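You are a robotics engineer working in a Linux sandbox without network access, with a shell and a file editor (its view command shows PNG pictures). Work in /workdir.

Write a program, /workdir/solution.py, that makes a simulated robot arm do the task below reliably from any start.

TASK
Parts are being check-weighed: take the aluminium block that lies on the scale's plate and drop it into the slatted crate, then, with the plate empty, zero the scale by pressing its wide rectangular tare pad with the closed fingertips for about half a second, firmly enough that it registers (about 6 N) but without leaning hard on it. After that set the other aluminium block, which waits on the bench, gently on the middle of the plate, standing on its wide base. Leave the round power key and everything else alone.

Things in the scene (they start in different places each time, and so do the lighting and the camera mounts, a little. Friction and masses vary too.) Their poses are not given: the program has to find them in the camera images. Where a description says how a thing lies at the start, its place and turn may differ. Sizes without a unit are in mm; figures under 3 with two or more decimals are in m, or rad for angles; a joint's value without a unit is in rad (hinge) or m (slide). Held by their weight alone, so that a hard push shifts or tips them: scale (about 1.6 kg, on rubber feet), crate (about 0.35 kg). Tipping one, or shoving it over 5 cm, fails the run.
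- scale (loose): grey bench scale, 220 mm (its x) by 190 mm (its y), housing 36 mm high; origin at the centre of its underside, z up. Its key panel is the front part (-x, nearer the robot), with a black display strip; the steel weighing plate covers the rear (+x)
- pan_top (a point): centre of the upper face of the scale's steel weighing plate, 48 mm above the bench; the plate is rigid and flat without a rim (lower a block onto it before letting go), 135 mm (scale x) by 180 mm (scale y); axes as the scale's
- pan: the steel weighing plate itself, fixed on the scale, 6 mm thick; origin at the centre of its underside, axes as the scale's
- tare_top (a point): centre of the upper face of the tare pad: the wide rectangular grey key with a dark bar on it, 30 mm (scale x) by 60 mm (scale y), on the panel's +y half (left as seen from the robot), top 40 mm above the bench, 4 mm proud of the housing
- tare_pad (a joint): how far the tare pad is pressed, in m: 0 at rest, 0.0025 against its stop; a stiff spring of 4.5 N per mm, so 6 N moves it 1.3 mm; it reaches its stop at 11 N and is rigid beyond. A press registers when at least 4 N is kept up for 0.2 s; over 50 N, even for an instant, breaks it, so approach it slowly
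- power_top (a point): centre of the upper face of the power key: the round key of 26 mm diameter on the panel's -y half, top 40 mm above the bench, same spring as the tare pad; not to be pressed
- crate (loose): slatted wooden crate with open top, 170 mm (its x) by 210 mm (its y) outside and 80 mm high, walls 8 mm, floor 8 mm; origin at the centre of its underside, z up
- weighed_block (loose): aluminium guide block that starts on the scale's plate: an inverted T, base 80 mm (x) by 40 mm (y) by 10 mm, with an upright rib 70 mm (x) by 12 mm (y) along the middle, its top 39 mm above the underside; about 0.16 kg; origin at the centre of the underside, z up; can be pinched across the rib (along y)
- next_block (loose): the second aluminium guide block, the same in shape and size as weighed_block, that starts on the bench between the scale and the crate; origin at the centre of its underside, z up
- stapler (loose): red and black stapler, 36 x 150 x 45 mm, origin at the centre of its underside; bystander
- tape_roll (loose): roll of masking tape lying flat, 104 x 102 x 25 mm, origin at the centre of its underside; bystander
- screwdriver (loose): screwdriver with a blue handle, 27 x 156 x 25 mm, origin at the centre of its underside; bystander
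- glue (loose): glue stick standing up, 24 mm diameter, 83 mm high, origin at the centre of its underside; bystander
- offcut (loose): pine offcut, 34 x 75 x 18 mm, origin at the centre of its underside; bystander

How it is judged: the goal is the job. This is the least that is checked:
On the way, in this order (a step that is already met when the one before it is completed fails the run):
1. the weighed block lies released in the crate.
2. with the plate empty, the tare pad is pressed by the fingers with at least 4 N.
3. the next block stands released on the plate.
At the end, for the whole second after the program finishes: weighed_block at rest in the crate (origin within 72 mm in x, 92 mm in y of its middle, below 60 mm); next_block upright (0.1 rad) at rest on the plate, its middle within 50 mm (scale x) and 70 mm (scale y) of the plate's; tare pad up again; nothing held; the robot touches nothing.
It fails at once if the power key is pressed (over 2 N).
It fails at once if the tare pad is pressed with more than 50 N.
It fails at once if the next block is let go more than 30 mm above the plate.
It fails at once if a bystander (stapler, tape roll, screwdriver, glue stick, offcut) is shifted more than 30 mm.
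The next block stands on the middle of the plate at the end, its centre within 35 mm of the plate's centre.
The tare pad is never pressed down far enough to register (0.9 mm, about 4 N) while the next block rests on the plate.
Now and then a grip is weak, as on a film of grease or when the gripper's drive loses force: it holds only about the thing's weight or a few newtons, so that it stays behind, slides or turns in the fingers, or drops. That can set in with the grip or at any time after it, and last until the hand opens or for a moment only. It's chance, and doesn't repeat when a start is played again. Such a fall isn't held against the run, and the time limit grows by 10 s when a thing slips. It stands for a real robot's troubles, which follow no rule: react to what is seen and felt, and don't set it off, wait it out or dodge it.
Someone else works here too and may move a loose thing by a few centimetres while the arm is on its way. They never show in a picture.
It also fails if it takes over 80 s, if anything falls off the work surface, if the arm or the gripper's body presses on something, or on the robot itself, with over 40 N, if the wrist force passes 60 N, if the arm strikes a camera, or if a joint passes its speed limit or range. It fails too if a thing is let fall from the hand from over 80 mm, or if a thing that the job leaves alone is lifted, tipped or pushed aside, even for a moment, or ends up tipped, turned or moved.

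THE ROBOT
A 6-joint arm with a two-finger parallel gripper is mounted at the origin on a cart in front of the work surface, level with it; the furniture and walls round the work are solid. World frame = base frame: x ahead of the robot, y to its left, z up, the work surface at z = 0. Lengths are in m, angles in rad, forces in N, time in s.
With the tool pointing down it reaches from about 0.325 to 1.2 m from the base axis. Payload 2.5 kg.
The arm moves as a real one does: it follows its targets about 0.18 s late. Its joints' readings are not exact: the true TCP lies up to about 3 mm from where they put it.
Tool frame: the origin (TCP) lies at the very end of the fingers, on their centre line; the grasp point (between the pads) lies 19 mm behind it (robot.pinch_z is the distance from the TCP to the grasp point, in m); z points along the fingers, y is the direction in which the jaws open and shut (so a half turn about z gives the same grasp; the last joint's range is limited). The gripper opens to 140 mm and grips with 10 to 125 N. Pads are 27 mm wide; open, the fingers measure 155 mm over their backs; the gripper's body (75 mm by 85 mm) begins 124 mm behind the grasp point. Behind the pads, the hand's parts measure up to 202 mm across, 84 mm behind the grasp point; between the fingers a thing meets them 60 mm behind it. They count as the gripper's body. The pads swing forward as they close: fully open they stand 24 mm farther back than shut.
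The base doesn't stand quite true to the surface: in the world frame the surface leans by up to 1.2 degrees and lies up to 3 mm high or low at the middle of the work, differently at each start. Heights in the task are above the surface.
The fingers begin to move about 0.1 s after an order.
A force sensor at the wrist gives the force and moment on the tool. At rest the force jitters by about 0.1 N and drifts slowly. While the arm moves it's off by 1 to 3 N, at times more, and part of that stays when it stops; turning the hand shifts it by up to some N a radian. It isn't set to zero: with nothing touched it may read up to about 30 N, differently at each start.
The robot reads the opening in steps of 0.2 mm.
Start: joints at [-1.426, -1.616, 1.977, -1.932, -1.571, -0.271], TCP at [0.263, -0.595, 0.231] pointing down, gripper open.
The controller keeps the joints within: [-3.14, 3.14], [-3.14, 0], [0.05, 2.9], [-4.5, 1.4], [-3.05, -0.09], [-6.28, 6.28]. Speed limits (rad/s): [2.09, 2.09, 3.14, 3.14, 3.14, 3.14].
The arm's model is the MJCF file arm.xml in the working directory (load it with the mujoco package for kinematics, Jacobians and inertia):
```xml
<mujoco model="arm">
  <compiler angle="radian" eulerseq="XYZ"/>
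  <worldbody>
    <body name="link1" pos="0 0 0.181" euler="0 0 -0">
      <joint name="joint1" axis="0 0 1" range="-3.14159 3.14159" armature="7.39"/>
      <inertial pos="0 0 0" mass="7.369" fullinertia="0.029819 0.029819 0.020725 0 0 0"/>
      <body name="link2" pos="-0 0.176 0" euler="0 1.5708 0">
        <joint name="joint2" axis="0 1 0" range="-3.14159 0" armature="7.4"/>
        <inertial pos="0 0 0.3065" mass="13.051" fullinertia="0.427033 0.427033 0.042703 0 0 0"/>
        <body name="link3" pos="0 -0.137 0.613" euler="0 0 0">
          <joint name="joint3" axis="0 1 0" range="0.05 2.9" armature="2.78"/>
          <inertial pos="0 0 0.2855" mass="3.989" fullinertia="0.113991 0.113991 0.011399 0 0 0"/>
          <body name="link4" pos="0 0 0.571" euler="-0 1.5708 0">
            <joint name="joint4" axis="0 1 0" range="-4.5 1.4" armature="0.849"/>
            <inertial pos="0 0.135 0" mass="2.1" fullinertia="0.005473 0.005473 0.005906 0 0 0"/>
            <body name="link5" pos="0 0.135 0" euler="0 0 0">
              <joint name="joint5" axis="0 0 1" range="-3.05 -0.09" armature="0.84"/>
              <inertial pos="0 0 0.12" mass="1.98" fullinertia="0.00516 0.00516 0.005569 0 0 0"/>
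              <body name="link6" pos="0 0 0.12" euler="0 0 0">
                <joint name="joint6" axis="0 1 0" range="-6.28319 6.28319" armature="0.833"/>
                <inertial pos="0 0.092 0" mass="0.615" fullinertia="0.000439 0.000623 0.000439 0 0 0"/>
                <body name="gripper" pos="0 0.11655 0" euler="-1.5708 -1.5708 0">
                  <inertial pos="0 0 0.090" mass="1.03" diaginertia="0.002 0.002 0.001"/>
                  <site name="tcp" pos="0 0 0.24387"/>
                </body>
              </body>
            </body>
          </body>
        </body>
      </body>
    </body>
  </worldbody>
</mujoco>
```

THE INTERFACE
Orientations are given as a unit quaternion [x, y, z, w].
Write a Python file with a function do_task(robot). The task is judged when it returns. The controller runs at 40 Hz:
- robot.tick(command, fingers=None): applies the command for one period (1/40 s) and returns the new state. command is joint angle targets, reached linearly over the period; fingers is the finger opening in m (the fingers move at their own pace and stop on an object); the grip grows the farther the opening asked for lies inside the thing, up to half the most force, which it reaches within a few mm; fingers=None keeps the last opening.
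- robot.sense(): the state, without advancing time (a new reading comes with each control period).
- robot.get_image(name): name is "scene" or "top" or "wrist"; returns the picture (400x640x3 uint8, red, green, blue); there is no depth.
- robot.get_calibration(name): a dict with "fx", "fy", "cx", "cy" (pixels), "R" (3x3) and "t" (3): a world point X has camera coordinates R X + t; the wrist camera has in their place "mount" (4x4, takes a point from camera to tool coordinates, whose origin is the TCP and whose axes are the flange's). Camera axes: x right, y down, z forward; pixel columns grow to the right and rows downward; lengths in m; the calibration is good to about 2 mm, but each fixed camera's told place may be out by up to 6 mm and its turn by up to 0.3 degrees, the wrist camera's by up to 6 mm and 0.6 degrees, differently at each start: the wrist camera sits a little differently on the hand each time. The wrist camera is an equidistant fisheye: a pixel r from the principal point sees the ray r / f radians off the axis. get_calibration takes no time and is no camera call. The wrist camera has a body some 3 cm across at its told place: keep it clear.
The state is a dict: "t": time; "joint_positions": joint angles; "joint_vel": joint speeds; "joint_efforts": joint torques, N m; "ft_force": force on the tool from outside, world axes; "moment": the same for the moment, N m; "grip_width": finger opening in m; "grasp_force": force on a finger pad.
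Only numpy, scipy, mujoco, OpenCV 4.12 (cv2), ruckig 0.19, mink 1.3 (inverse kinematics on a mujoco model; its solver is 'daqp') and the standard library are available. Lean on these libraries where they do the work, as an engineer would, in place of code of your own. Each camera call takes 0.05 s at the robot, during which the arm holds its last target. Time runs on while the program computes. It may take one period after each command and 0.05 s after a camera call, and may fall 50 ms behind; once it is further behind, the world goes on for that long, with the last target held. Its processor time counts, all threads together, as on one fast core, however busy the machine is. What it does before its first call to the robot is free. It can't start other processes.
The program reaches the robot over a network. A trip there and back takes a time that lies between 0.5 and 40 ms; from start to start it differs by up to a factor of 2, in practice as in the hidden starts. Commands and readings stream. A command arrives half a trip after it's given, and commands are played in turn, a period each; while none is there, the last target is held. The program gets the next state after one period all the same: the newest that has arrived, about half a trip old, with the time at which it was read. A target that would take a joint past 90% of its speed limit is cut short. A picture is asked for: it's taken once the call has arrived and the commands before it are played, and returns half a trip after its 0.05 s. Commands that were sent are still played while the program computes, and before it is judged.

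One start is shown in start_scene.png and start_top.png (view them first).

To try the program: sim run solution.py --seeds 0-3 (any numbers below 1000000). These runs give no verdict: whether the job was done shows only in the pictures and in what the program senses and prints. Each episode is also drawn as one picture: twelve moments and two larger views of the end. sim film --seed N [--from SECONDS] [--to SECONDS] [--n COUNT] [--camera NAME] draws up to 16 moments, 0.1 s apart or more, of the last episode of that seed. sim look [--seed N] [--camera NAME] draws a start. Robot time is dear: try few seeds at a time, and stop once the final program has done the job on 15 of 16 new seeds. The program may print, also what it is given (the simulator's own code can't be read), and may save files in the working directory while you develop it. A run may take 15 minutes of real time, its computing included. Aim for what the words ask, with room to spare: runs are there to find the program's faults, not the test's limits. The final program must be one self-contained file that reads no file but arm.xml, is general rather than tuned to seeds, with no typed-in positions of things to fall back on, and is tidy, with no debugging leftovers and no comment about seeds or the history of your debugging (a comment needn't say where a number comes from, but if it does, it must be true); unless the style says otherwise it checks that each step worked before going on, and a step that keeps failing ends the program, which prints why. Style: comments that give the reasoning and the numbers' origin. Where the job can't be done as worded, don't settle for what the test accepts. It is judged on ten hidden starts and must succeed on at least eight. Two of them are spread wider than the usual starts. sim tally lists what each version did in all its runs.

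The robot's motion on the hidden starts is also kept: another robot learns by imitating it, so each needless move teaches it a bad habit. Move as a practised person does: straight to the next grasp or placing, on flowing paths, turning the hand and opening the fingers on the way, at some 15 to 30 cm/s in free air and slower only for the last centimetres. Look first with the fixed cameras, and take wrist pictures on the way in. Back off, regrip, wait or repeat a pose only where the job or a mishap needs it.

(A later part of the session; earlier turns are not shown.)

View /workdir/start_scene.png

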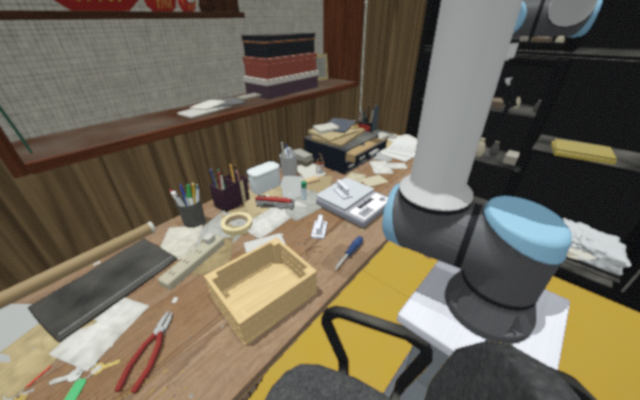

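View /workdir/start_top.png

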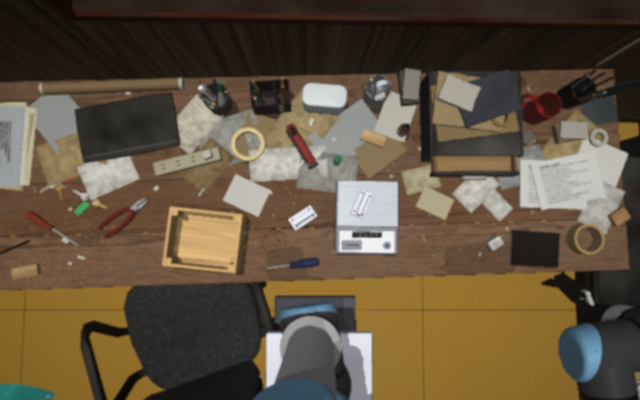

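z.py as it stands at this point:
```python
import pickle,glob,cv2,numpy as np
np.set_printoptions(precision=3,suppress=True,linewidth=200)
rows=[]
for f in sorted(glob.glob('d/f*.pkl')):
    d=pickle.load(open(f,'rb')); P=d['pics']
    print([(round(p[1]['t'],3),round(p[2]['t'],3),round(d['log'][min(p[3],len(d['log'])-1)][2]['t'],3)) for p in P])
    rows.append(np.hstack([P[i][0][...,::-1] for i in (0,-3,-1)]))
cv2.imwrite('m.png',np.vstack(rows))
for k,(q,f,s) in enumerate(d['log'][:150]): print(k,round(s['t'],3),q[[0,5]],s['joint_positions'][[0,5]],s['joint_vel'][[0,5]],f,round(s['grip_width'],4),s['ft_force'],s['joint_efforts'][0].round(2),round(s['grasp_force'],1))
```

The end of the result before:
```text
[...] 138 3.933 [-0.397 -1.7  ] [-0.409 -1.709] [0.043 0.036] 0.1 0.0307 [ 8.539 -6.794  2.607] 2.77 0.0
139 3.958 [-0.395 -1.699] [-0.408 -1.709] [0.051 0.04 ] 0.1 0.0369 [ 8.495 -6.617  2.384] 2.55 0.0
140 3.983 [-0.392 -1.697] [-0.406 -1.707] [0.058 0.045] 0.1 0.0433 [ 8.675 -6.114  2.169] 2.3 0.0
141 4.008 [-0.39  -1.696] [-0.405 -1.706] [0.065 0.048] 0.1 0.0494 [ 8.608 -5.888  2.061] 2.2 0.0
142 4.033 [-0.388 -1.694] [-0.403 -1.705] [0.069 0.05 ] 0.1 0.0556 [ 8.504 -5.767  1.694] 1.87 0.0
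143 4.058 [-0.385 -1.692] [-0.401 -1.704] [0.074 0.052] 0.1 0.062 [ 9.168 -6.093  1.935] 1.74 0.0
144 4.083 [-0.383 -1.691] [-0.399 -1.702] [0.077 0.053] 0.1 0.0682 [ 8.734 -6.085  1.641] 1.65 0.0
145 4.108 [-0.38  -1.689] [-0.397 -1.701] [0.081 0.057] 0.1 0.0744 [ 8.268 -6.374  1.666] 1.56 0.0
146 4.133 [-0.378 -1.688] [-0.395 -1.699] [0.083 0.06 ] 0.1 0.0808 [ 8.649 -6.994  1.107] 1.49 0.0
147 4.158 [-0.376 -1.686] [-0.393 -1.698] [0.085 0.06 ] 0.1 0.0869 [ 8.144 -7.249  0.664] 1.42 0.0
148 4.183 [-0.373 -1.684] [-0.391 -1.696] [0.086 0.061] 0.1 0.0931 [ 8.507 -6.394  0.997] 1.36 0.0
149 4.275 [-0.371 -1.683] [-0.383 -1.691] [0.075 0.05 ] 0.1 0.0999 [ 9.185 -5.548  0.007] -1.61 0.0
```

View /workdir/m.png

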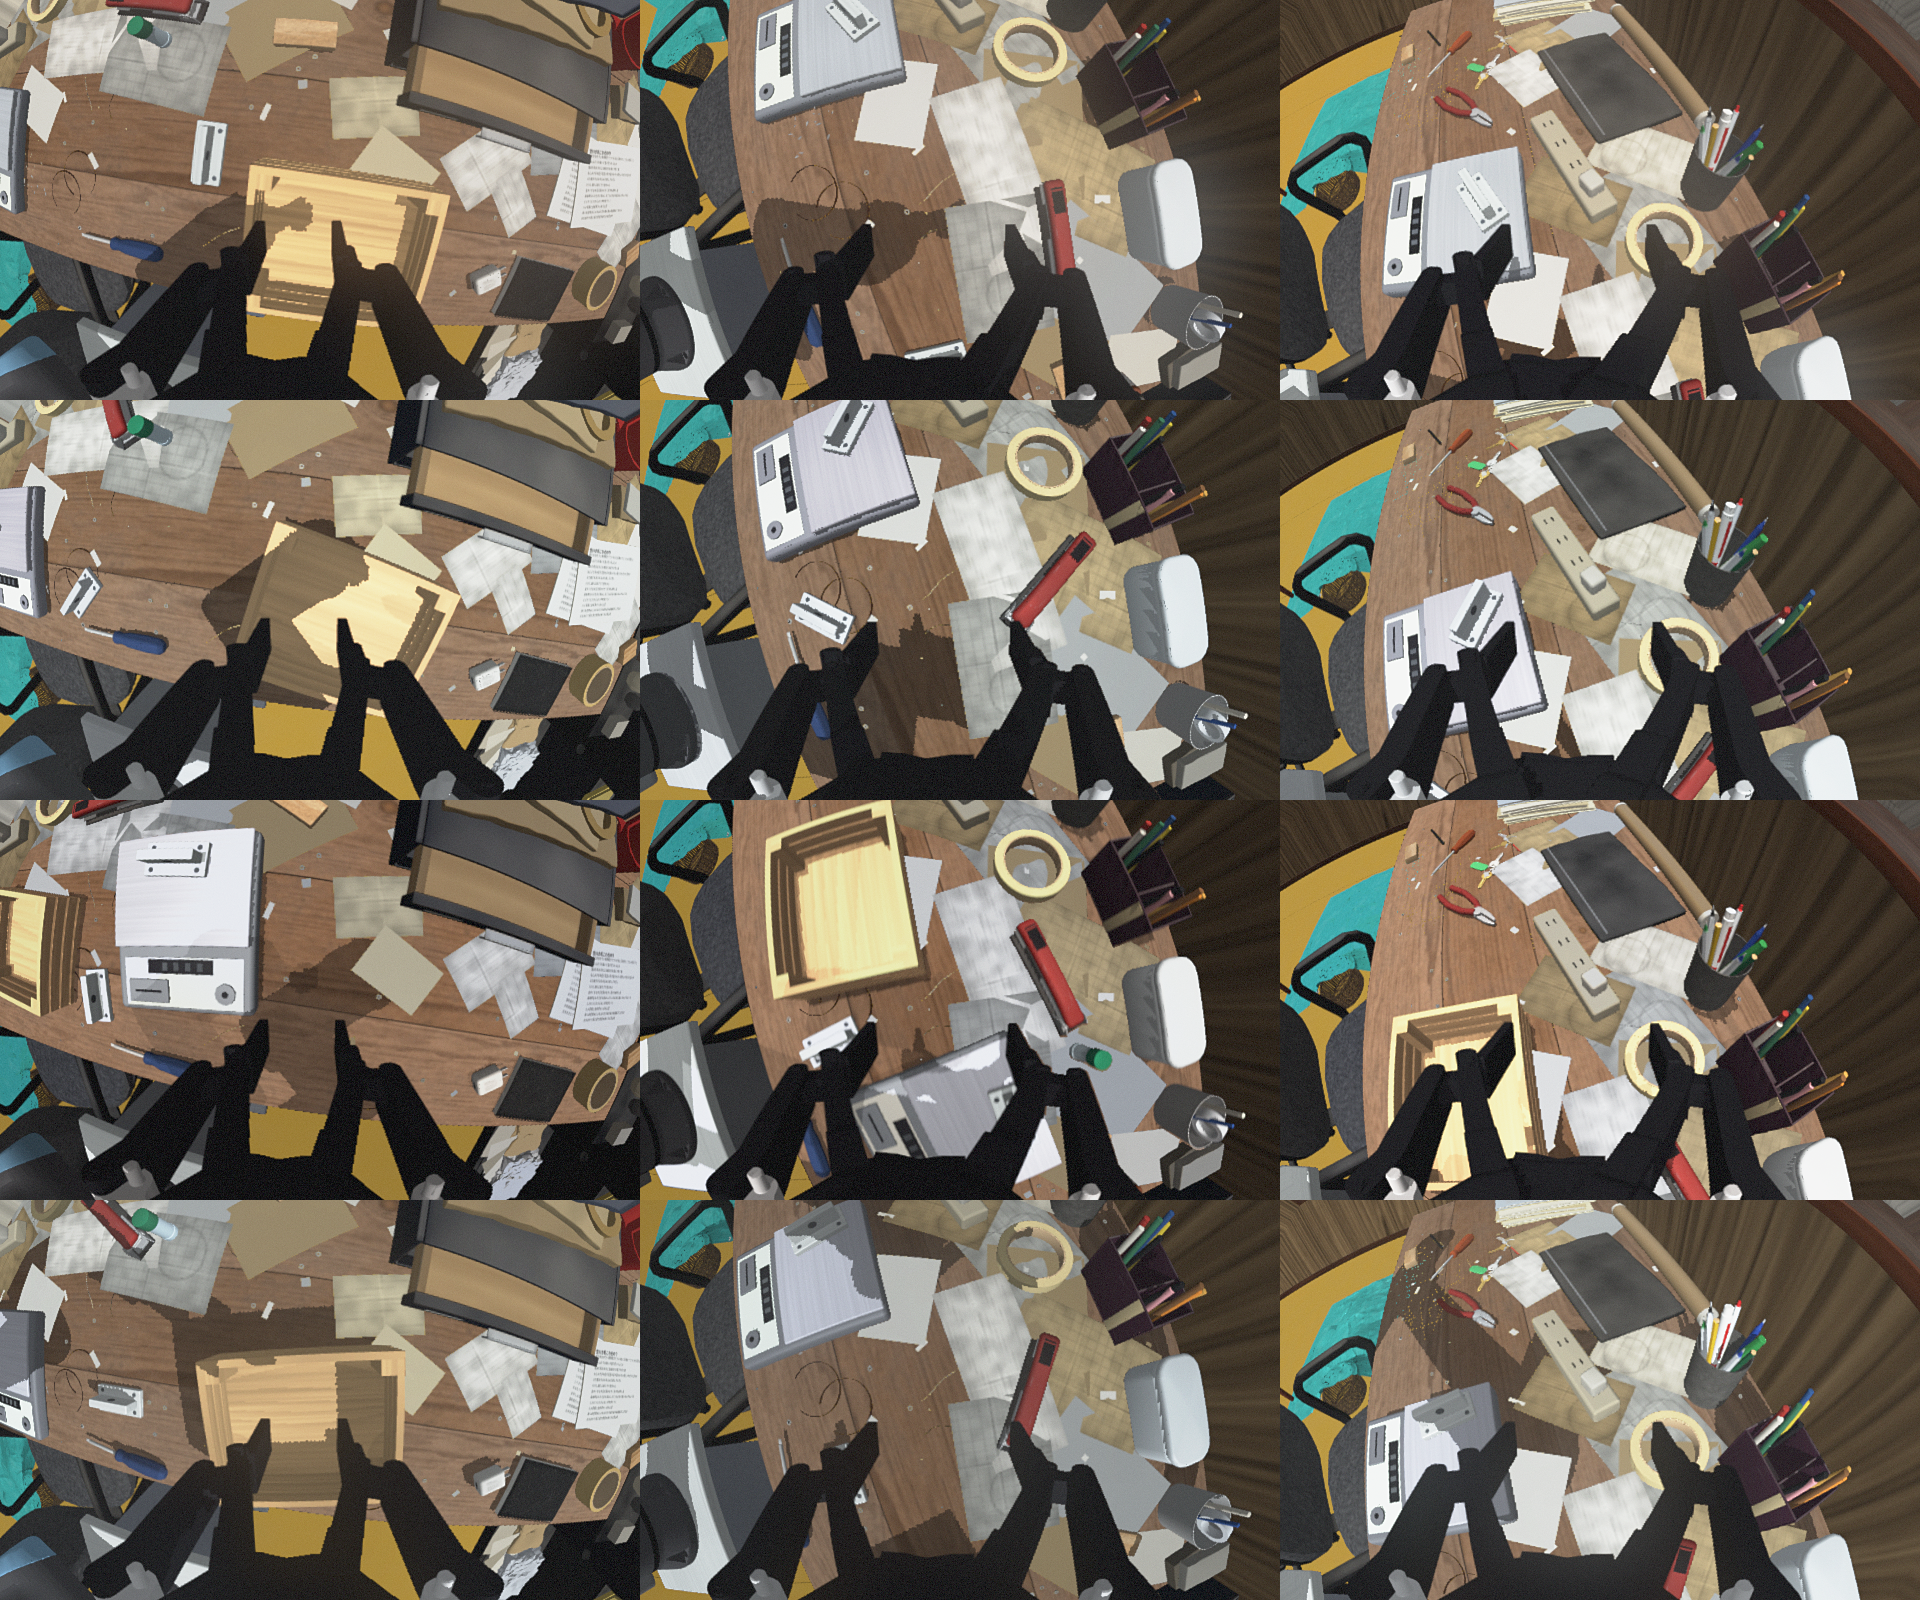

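```bash
cd /workdir; cat > z.py <<'E'
import pickle,glob,cv2,numpy as np,mujoco
np.set_printoptions(precision=3,suppress=True,linewidth=200)
m=mujoco.MjModel.from_xml_path('arm.xml'); D=mujoco.MjData(m)
def fk(q):
    D.qpos[:]=q; mujoco.mj_kinematics(m,D); T=np.eye(4); T[:3,:3]=D.site_xmat[0].reshape(3,3); T[:3,3]=D.site_xpos[0]; return T
def proj(c,T,X):
    P=(X-T[:3,3])@T[:3,:3]; r=np.hypot(P[...,0],P[...,1]); k=np.arctan2(r,P[...,2])/r
    return np.stack([c['cx']+c['fx']*k*P[...,0],c['cy']+c['fy']*k*P[...,1]],-1).astype(np.float32)
if __name__=='__main__':
  F=[pickle.load(open(f,'rb')) for f in sorted(glob.glob('d/f*.pkl'))]
  d=F[2]; im,a,b,_=d['pics'][0]; c=d['wrist'][1]; T=fk(b['joint_positions'])@c['mount']
  u,v=np.meshgrid(np.arange(1000),np.arange(1100))
  X=np.stack([0.76-v*.00025,0.02-u*.00025,0*u+.038],-1)
  X[...,0]-=0.0; 
  o=cv2.remap(im[...,::-1],proj(c,T,X),None,cv2.INTER_CUBIC)
  z=[cv2.resize(F[1]['pics'][-3][0][0:250,100:300,::-1],None,fx=4.4,fy=4.4,interpolation=cv2.INTER_CUBIC)]
  cv2.imwrite('m.png',np.hstack([o]+z))
  for d in F:
    c=d['wrist'][1]
    print(proj(c,c['mount'],np.array([[.0135,-.07,-.024],[.0135,.07,-.024],[.0135,0,0]])))
E
python3 z.py
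```

View /workdir/m.png

```text
[[205.079 225.251]
 [403.976 225.592]
 [304.503 215.814]]
[[205.074 225.249]
 [403.974 225.59 ]
 [304.499 215.812]]
[[205.096 225.237]
 [403.991 225.578]
 [304.519 215.801]]
[[205.077 225.256]
 [403.974 225.597]
 [304.501 215.818]]
```

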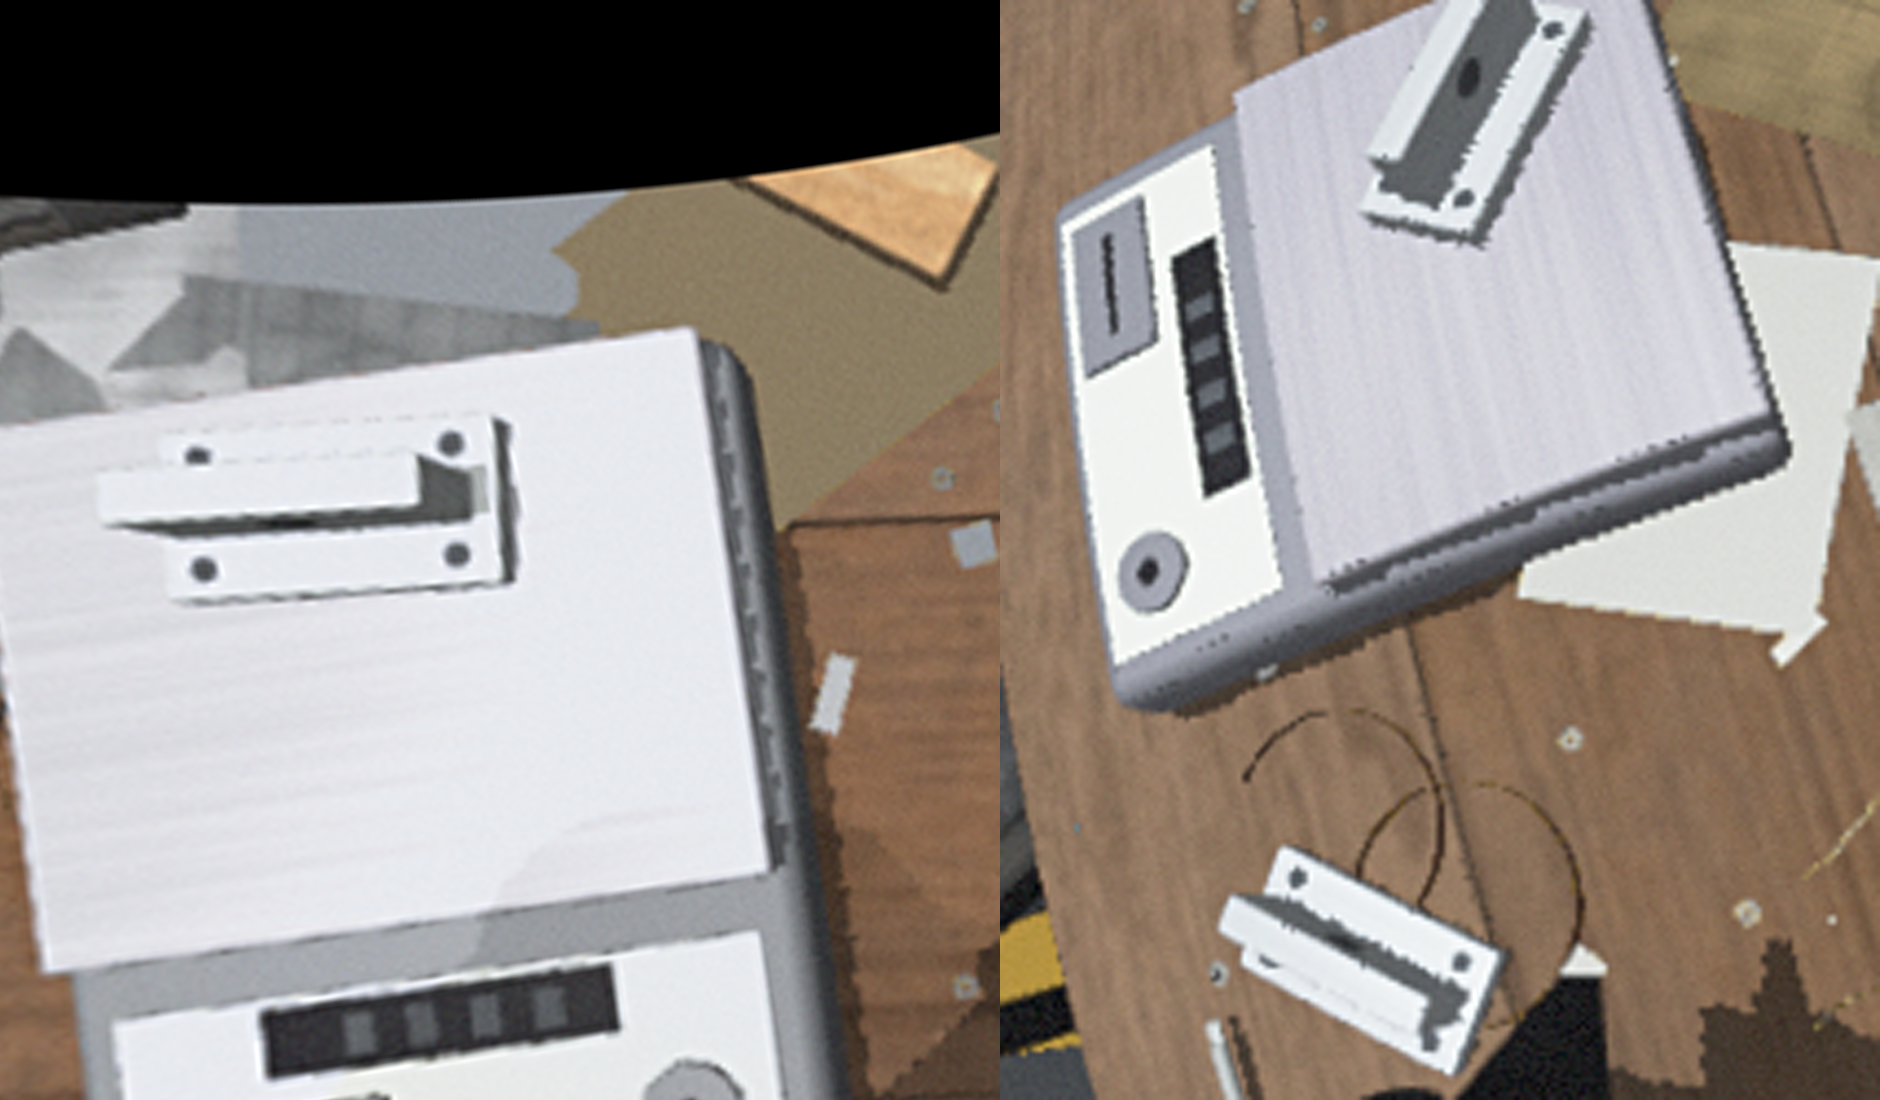

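```bash
cd /workdir; cat > z2.py <<'E'
from z import *
F=[pickle.load(open(f,'rb')) for f in sorted(glob.glob('d/f*.pkl'))]
def unproj(c,T,uv,z):
    p=(np.array(uv,float)-[c['cx'],c['cy']])/c['fx']; th=np.linalg.norm(p); r=T[:3,:3]@np.r_[p/th*np.sin(th),np.cos(th)]
    return T[:3,3]+r*(z-T[2,3])/r[2]
def ortho(d,k,cen,yaw,z,half=.125,res=.00025):
    im,a,b,_=d['pics'][k]; c=d['wrist'][1]; T=fk(b['joint_positions'])@c['mount']
    n=int(2*half/res); u,v=np.meshgrid(np.arange(n),np.arange(n)); x=half-v*res; y=half-u*res
    X=np.stack([cen[0]+np.cos(yaw)*x-np.sin(yaw)*y,cen[1]+np.sin(yaw)*x+np.cos(yaw)*y,0*u+z],-1)
    return cv2.remap(im[...,::-1],proj(c,T,X),None,cv2.INTER_CUBIC)
cv2.imwrite('m.png',np.hstack([ortho(F[2],0,(.572,-.087),.14,.036,res=.0003),ortho(F[2],0,(.572,-.087),.14,.048,res=.0003)]))
d=F[2]; im,a,b,_=d['pics'][-3]; c=d['wrist'][1]; T=fk(b['joint_positions'])@c['mount']
cv2.imwrite('m2.png',np.hstack([cv2.resize(im[0:220,100:300,::-1],None,fx=4,fy=4,interpolation=cv2.INTER_CUBIC),cv2.resize(F[0]['pics'][0][0][130:350,220:480,::-1],None,fx=4,fy=4,interpolation=cv2.INTER_CUBIC)]))
E
python3 z2.py
```

View /workdir/m.png

View /workdir/m2.png

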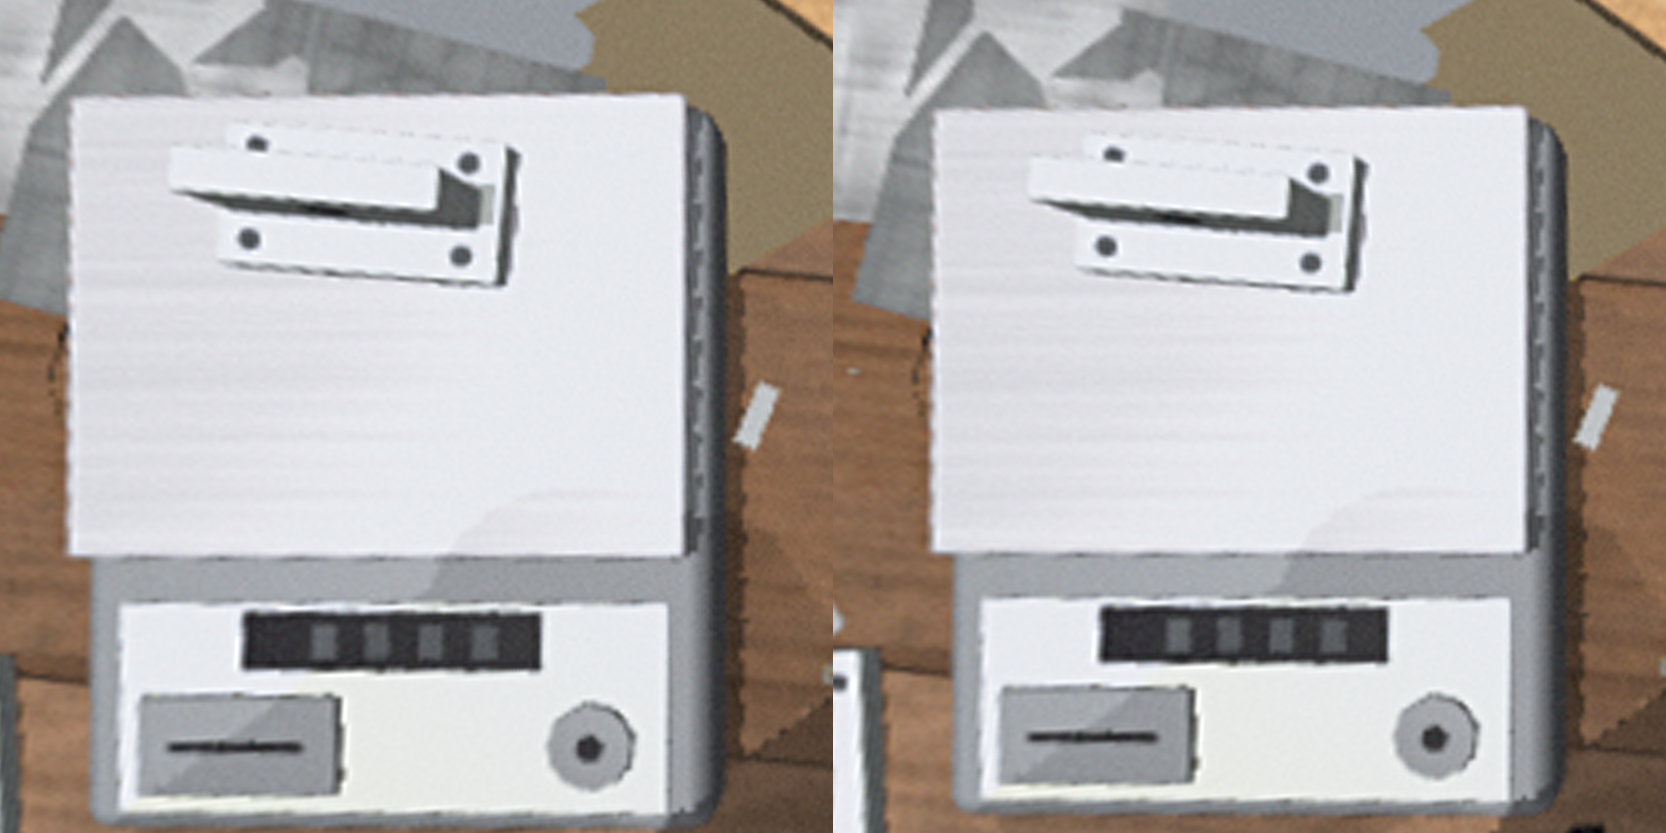

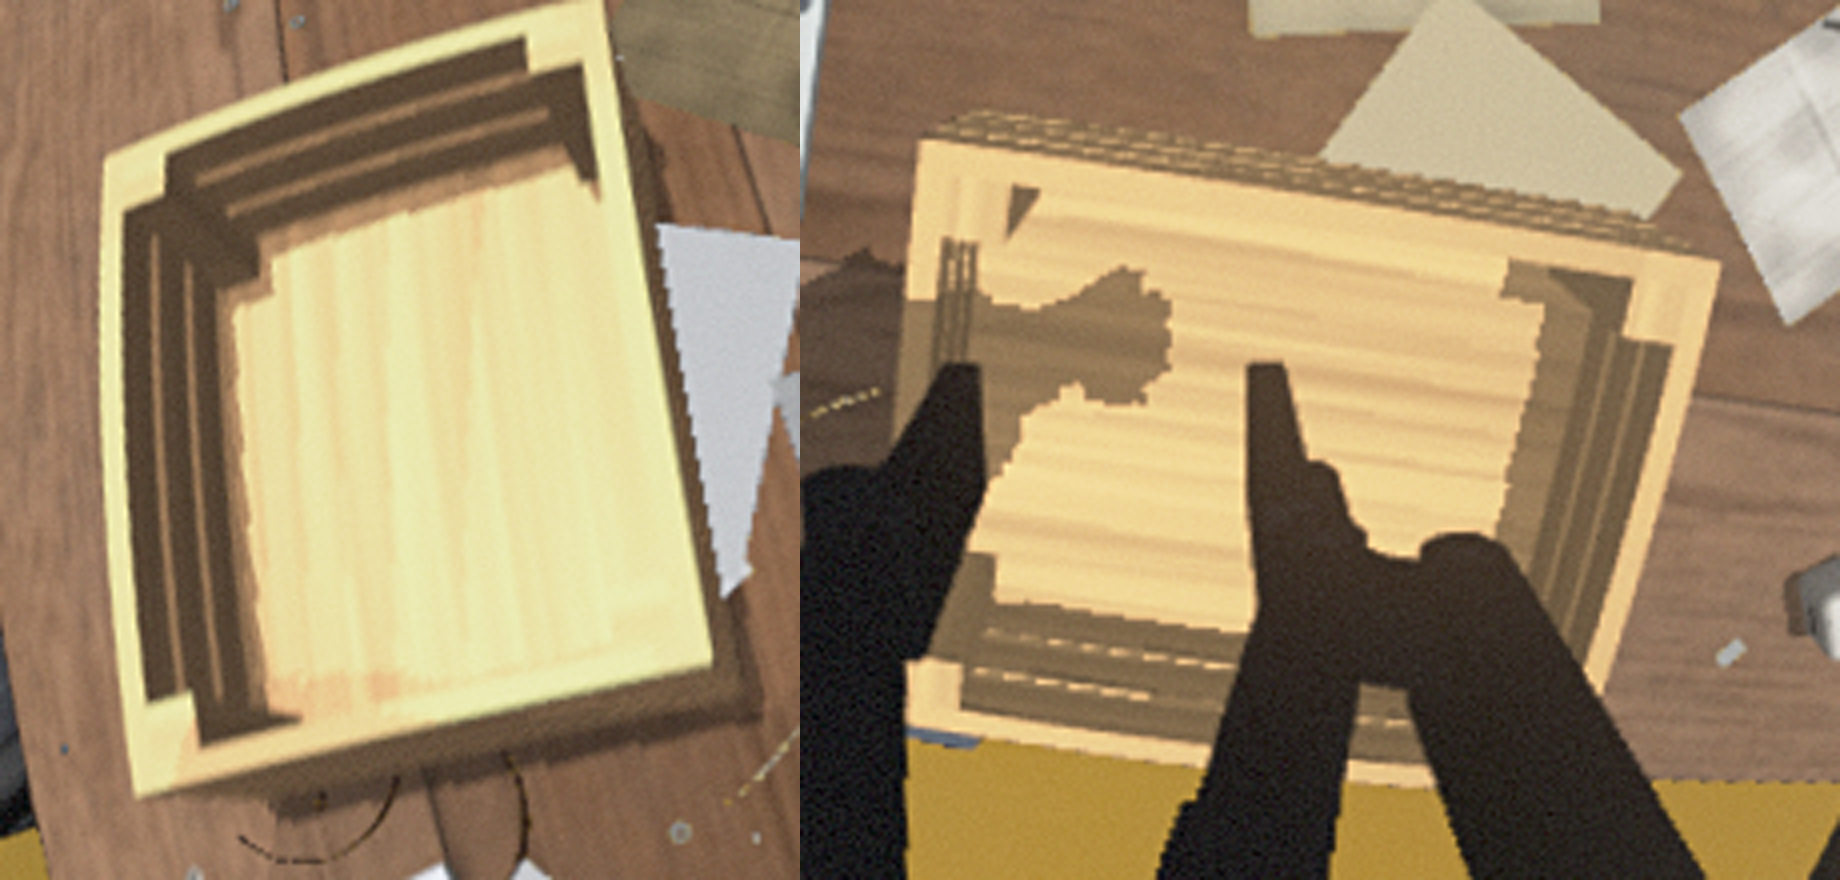

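```bash
cd /workdir; cat > z2.py <<'E'
from z import *
F=[pickle.load(open(f,'rb')) for f in sorted(glob.glob('d/f*.pkl'))]
S=pickle.load(open('d/s1799220825.434.pkl','rb'))
def tau(q,g):
    m.opt.gravity[:]=g; D.qpos[:]=q; D.qvel[:]=0; mujoco.mj_forward(m,D); return D.qfrc_bias.copy()
for name,s,c in [(0,S['s'],-.229)]+[(n,d['log'][0][2],c) for n,d,c in zip((1,3,8,20),F,(-.244,-.17,-.225,-.185))]:
    A=np.array([tau(s['joint_positions'],e) for e in np.eye(3)]).T
    g=np.linalg.lstsq(A,s['joint_efforts'],rcond=None)[0]
    print(name,g/9.81*[57.3,57.3,1],s['joint_efforts']-A@g,c)
cv2.imwrite('m.png',np.vstack([cv2.resize(np.hstack([d['wrist'][0][200:400,60:560,::-1]]),None,fx=2.6,fy=2.6,interpolation=cv2.INTER_CUBIC) for d in F[1:]]))
E
python3 z2.py
```

View /workdir/m.png

```text
0 [ 0.099  0.499 -0.999] [-0.    -0.    -0.     0.005  0.004  0.002] -0.229
1 [-0.825 -0.21  -0.999] [ 0.     0.    -0.002  0.019 -0.006  0.   ] -0.244
3 [ 1.277  0.186 -0.999] [-0.001 -0.    -0.001  0.01   0.016 -0.002] -0.17
8 [-0.271 -0.235 -0.999] [-0.     0.    -0.001  0.013  0.004  0.001] -0.225
20 [ 0.818 -0.855 -0.999] [-0.001 -0.    -0.     0.005  0.009 -0.003] -0.185
```

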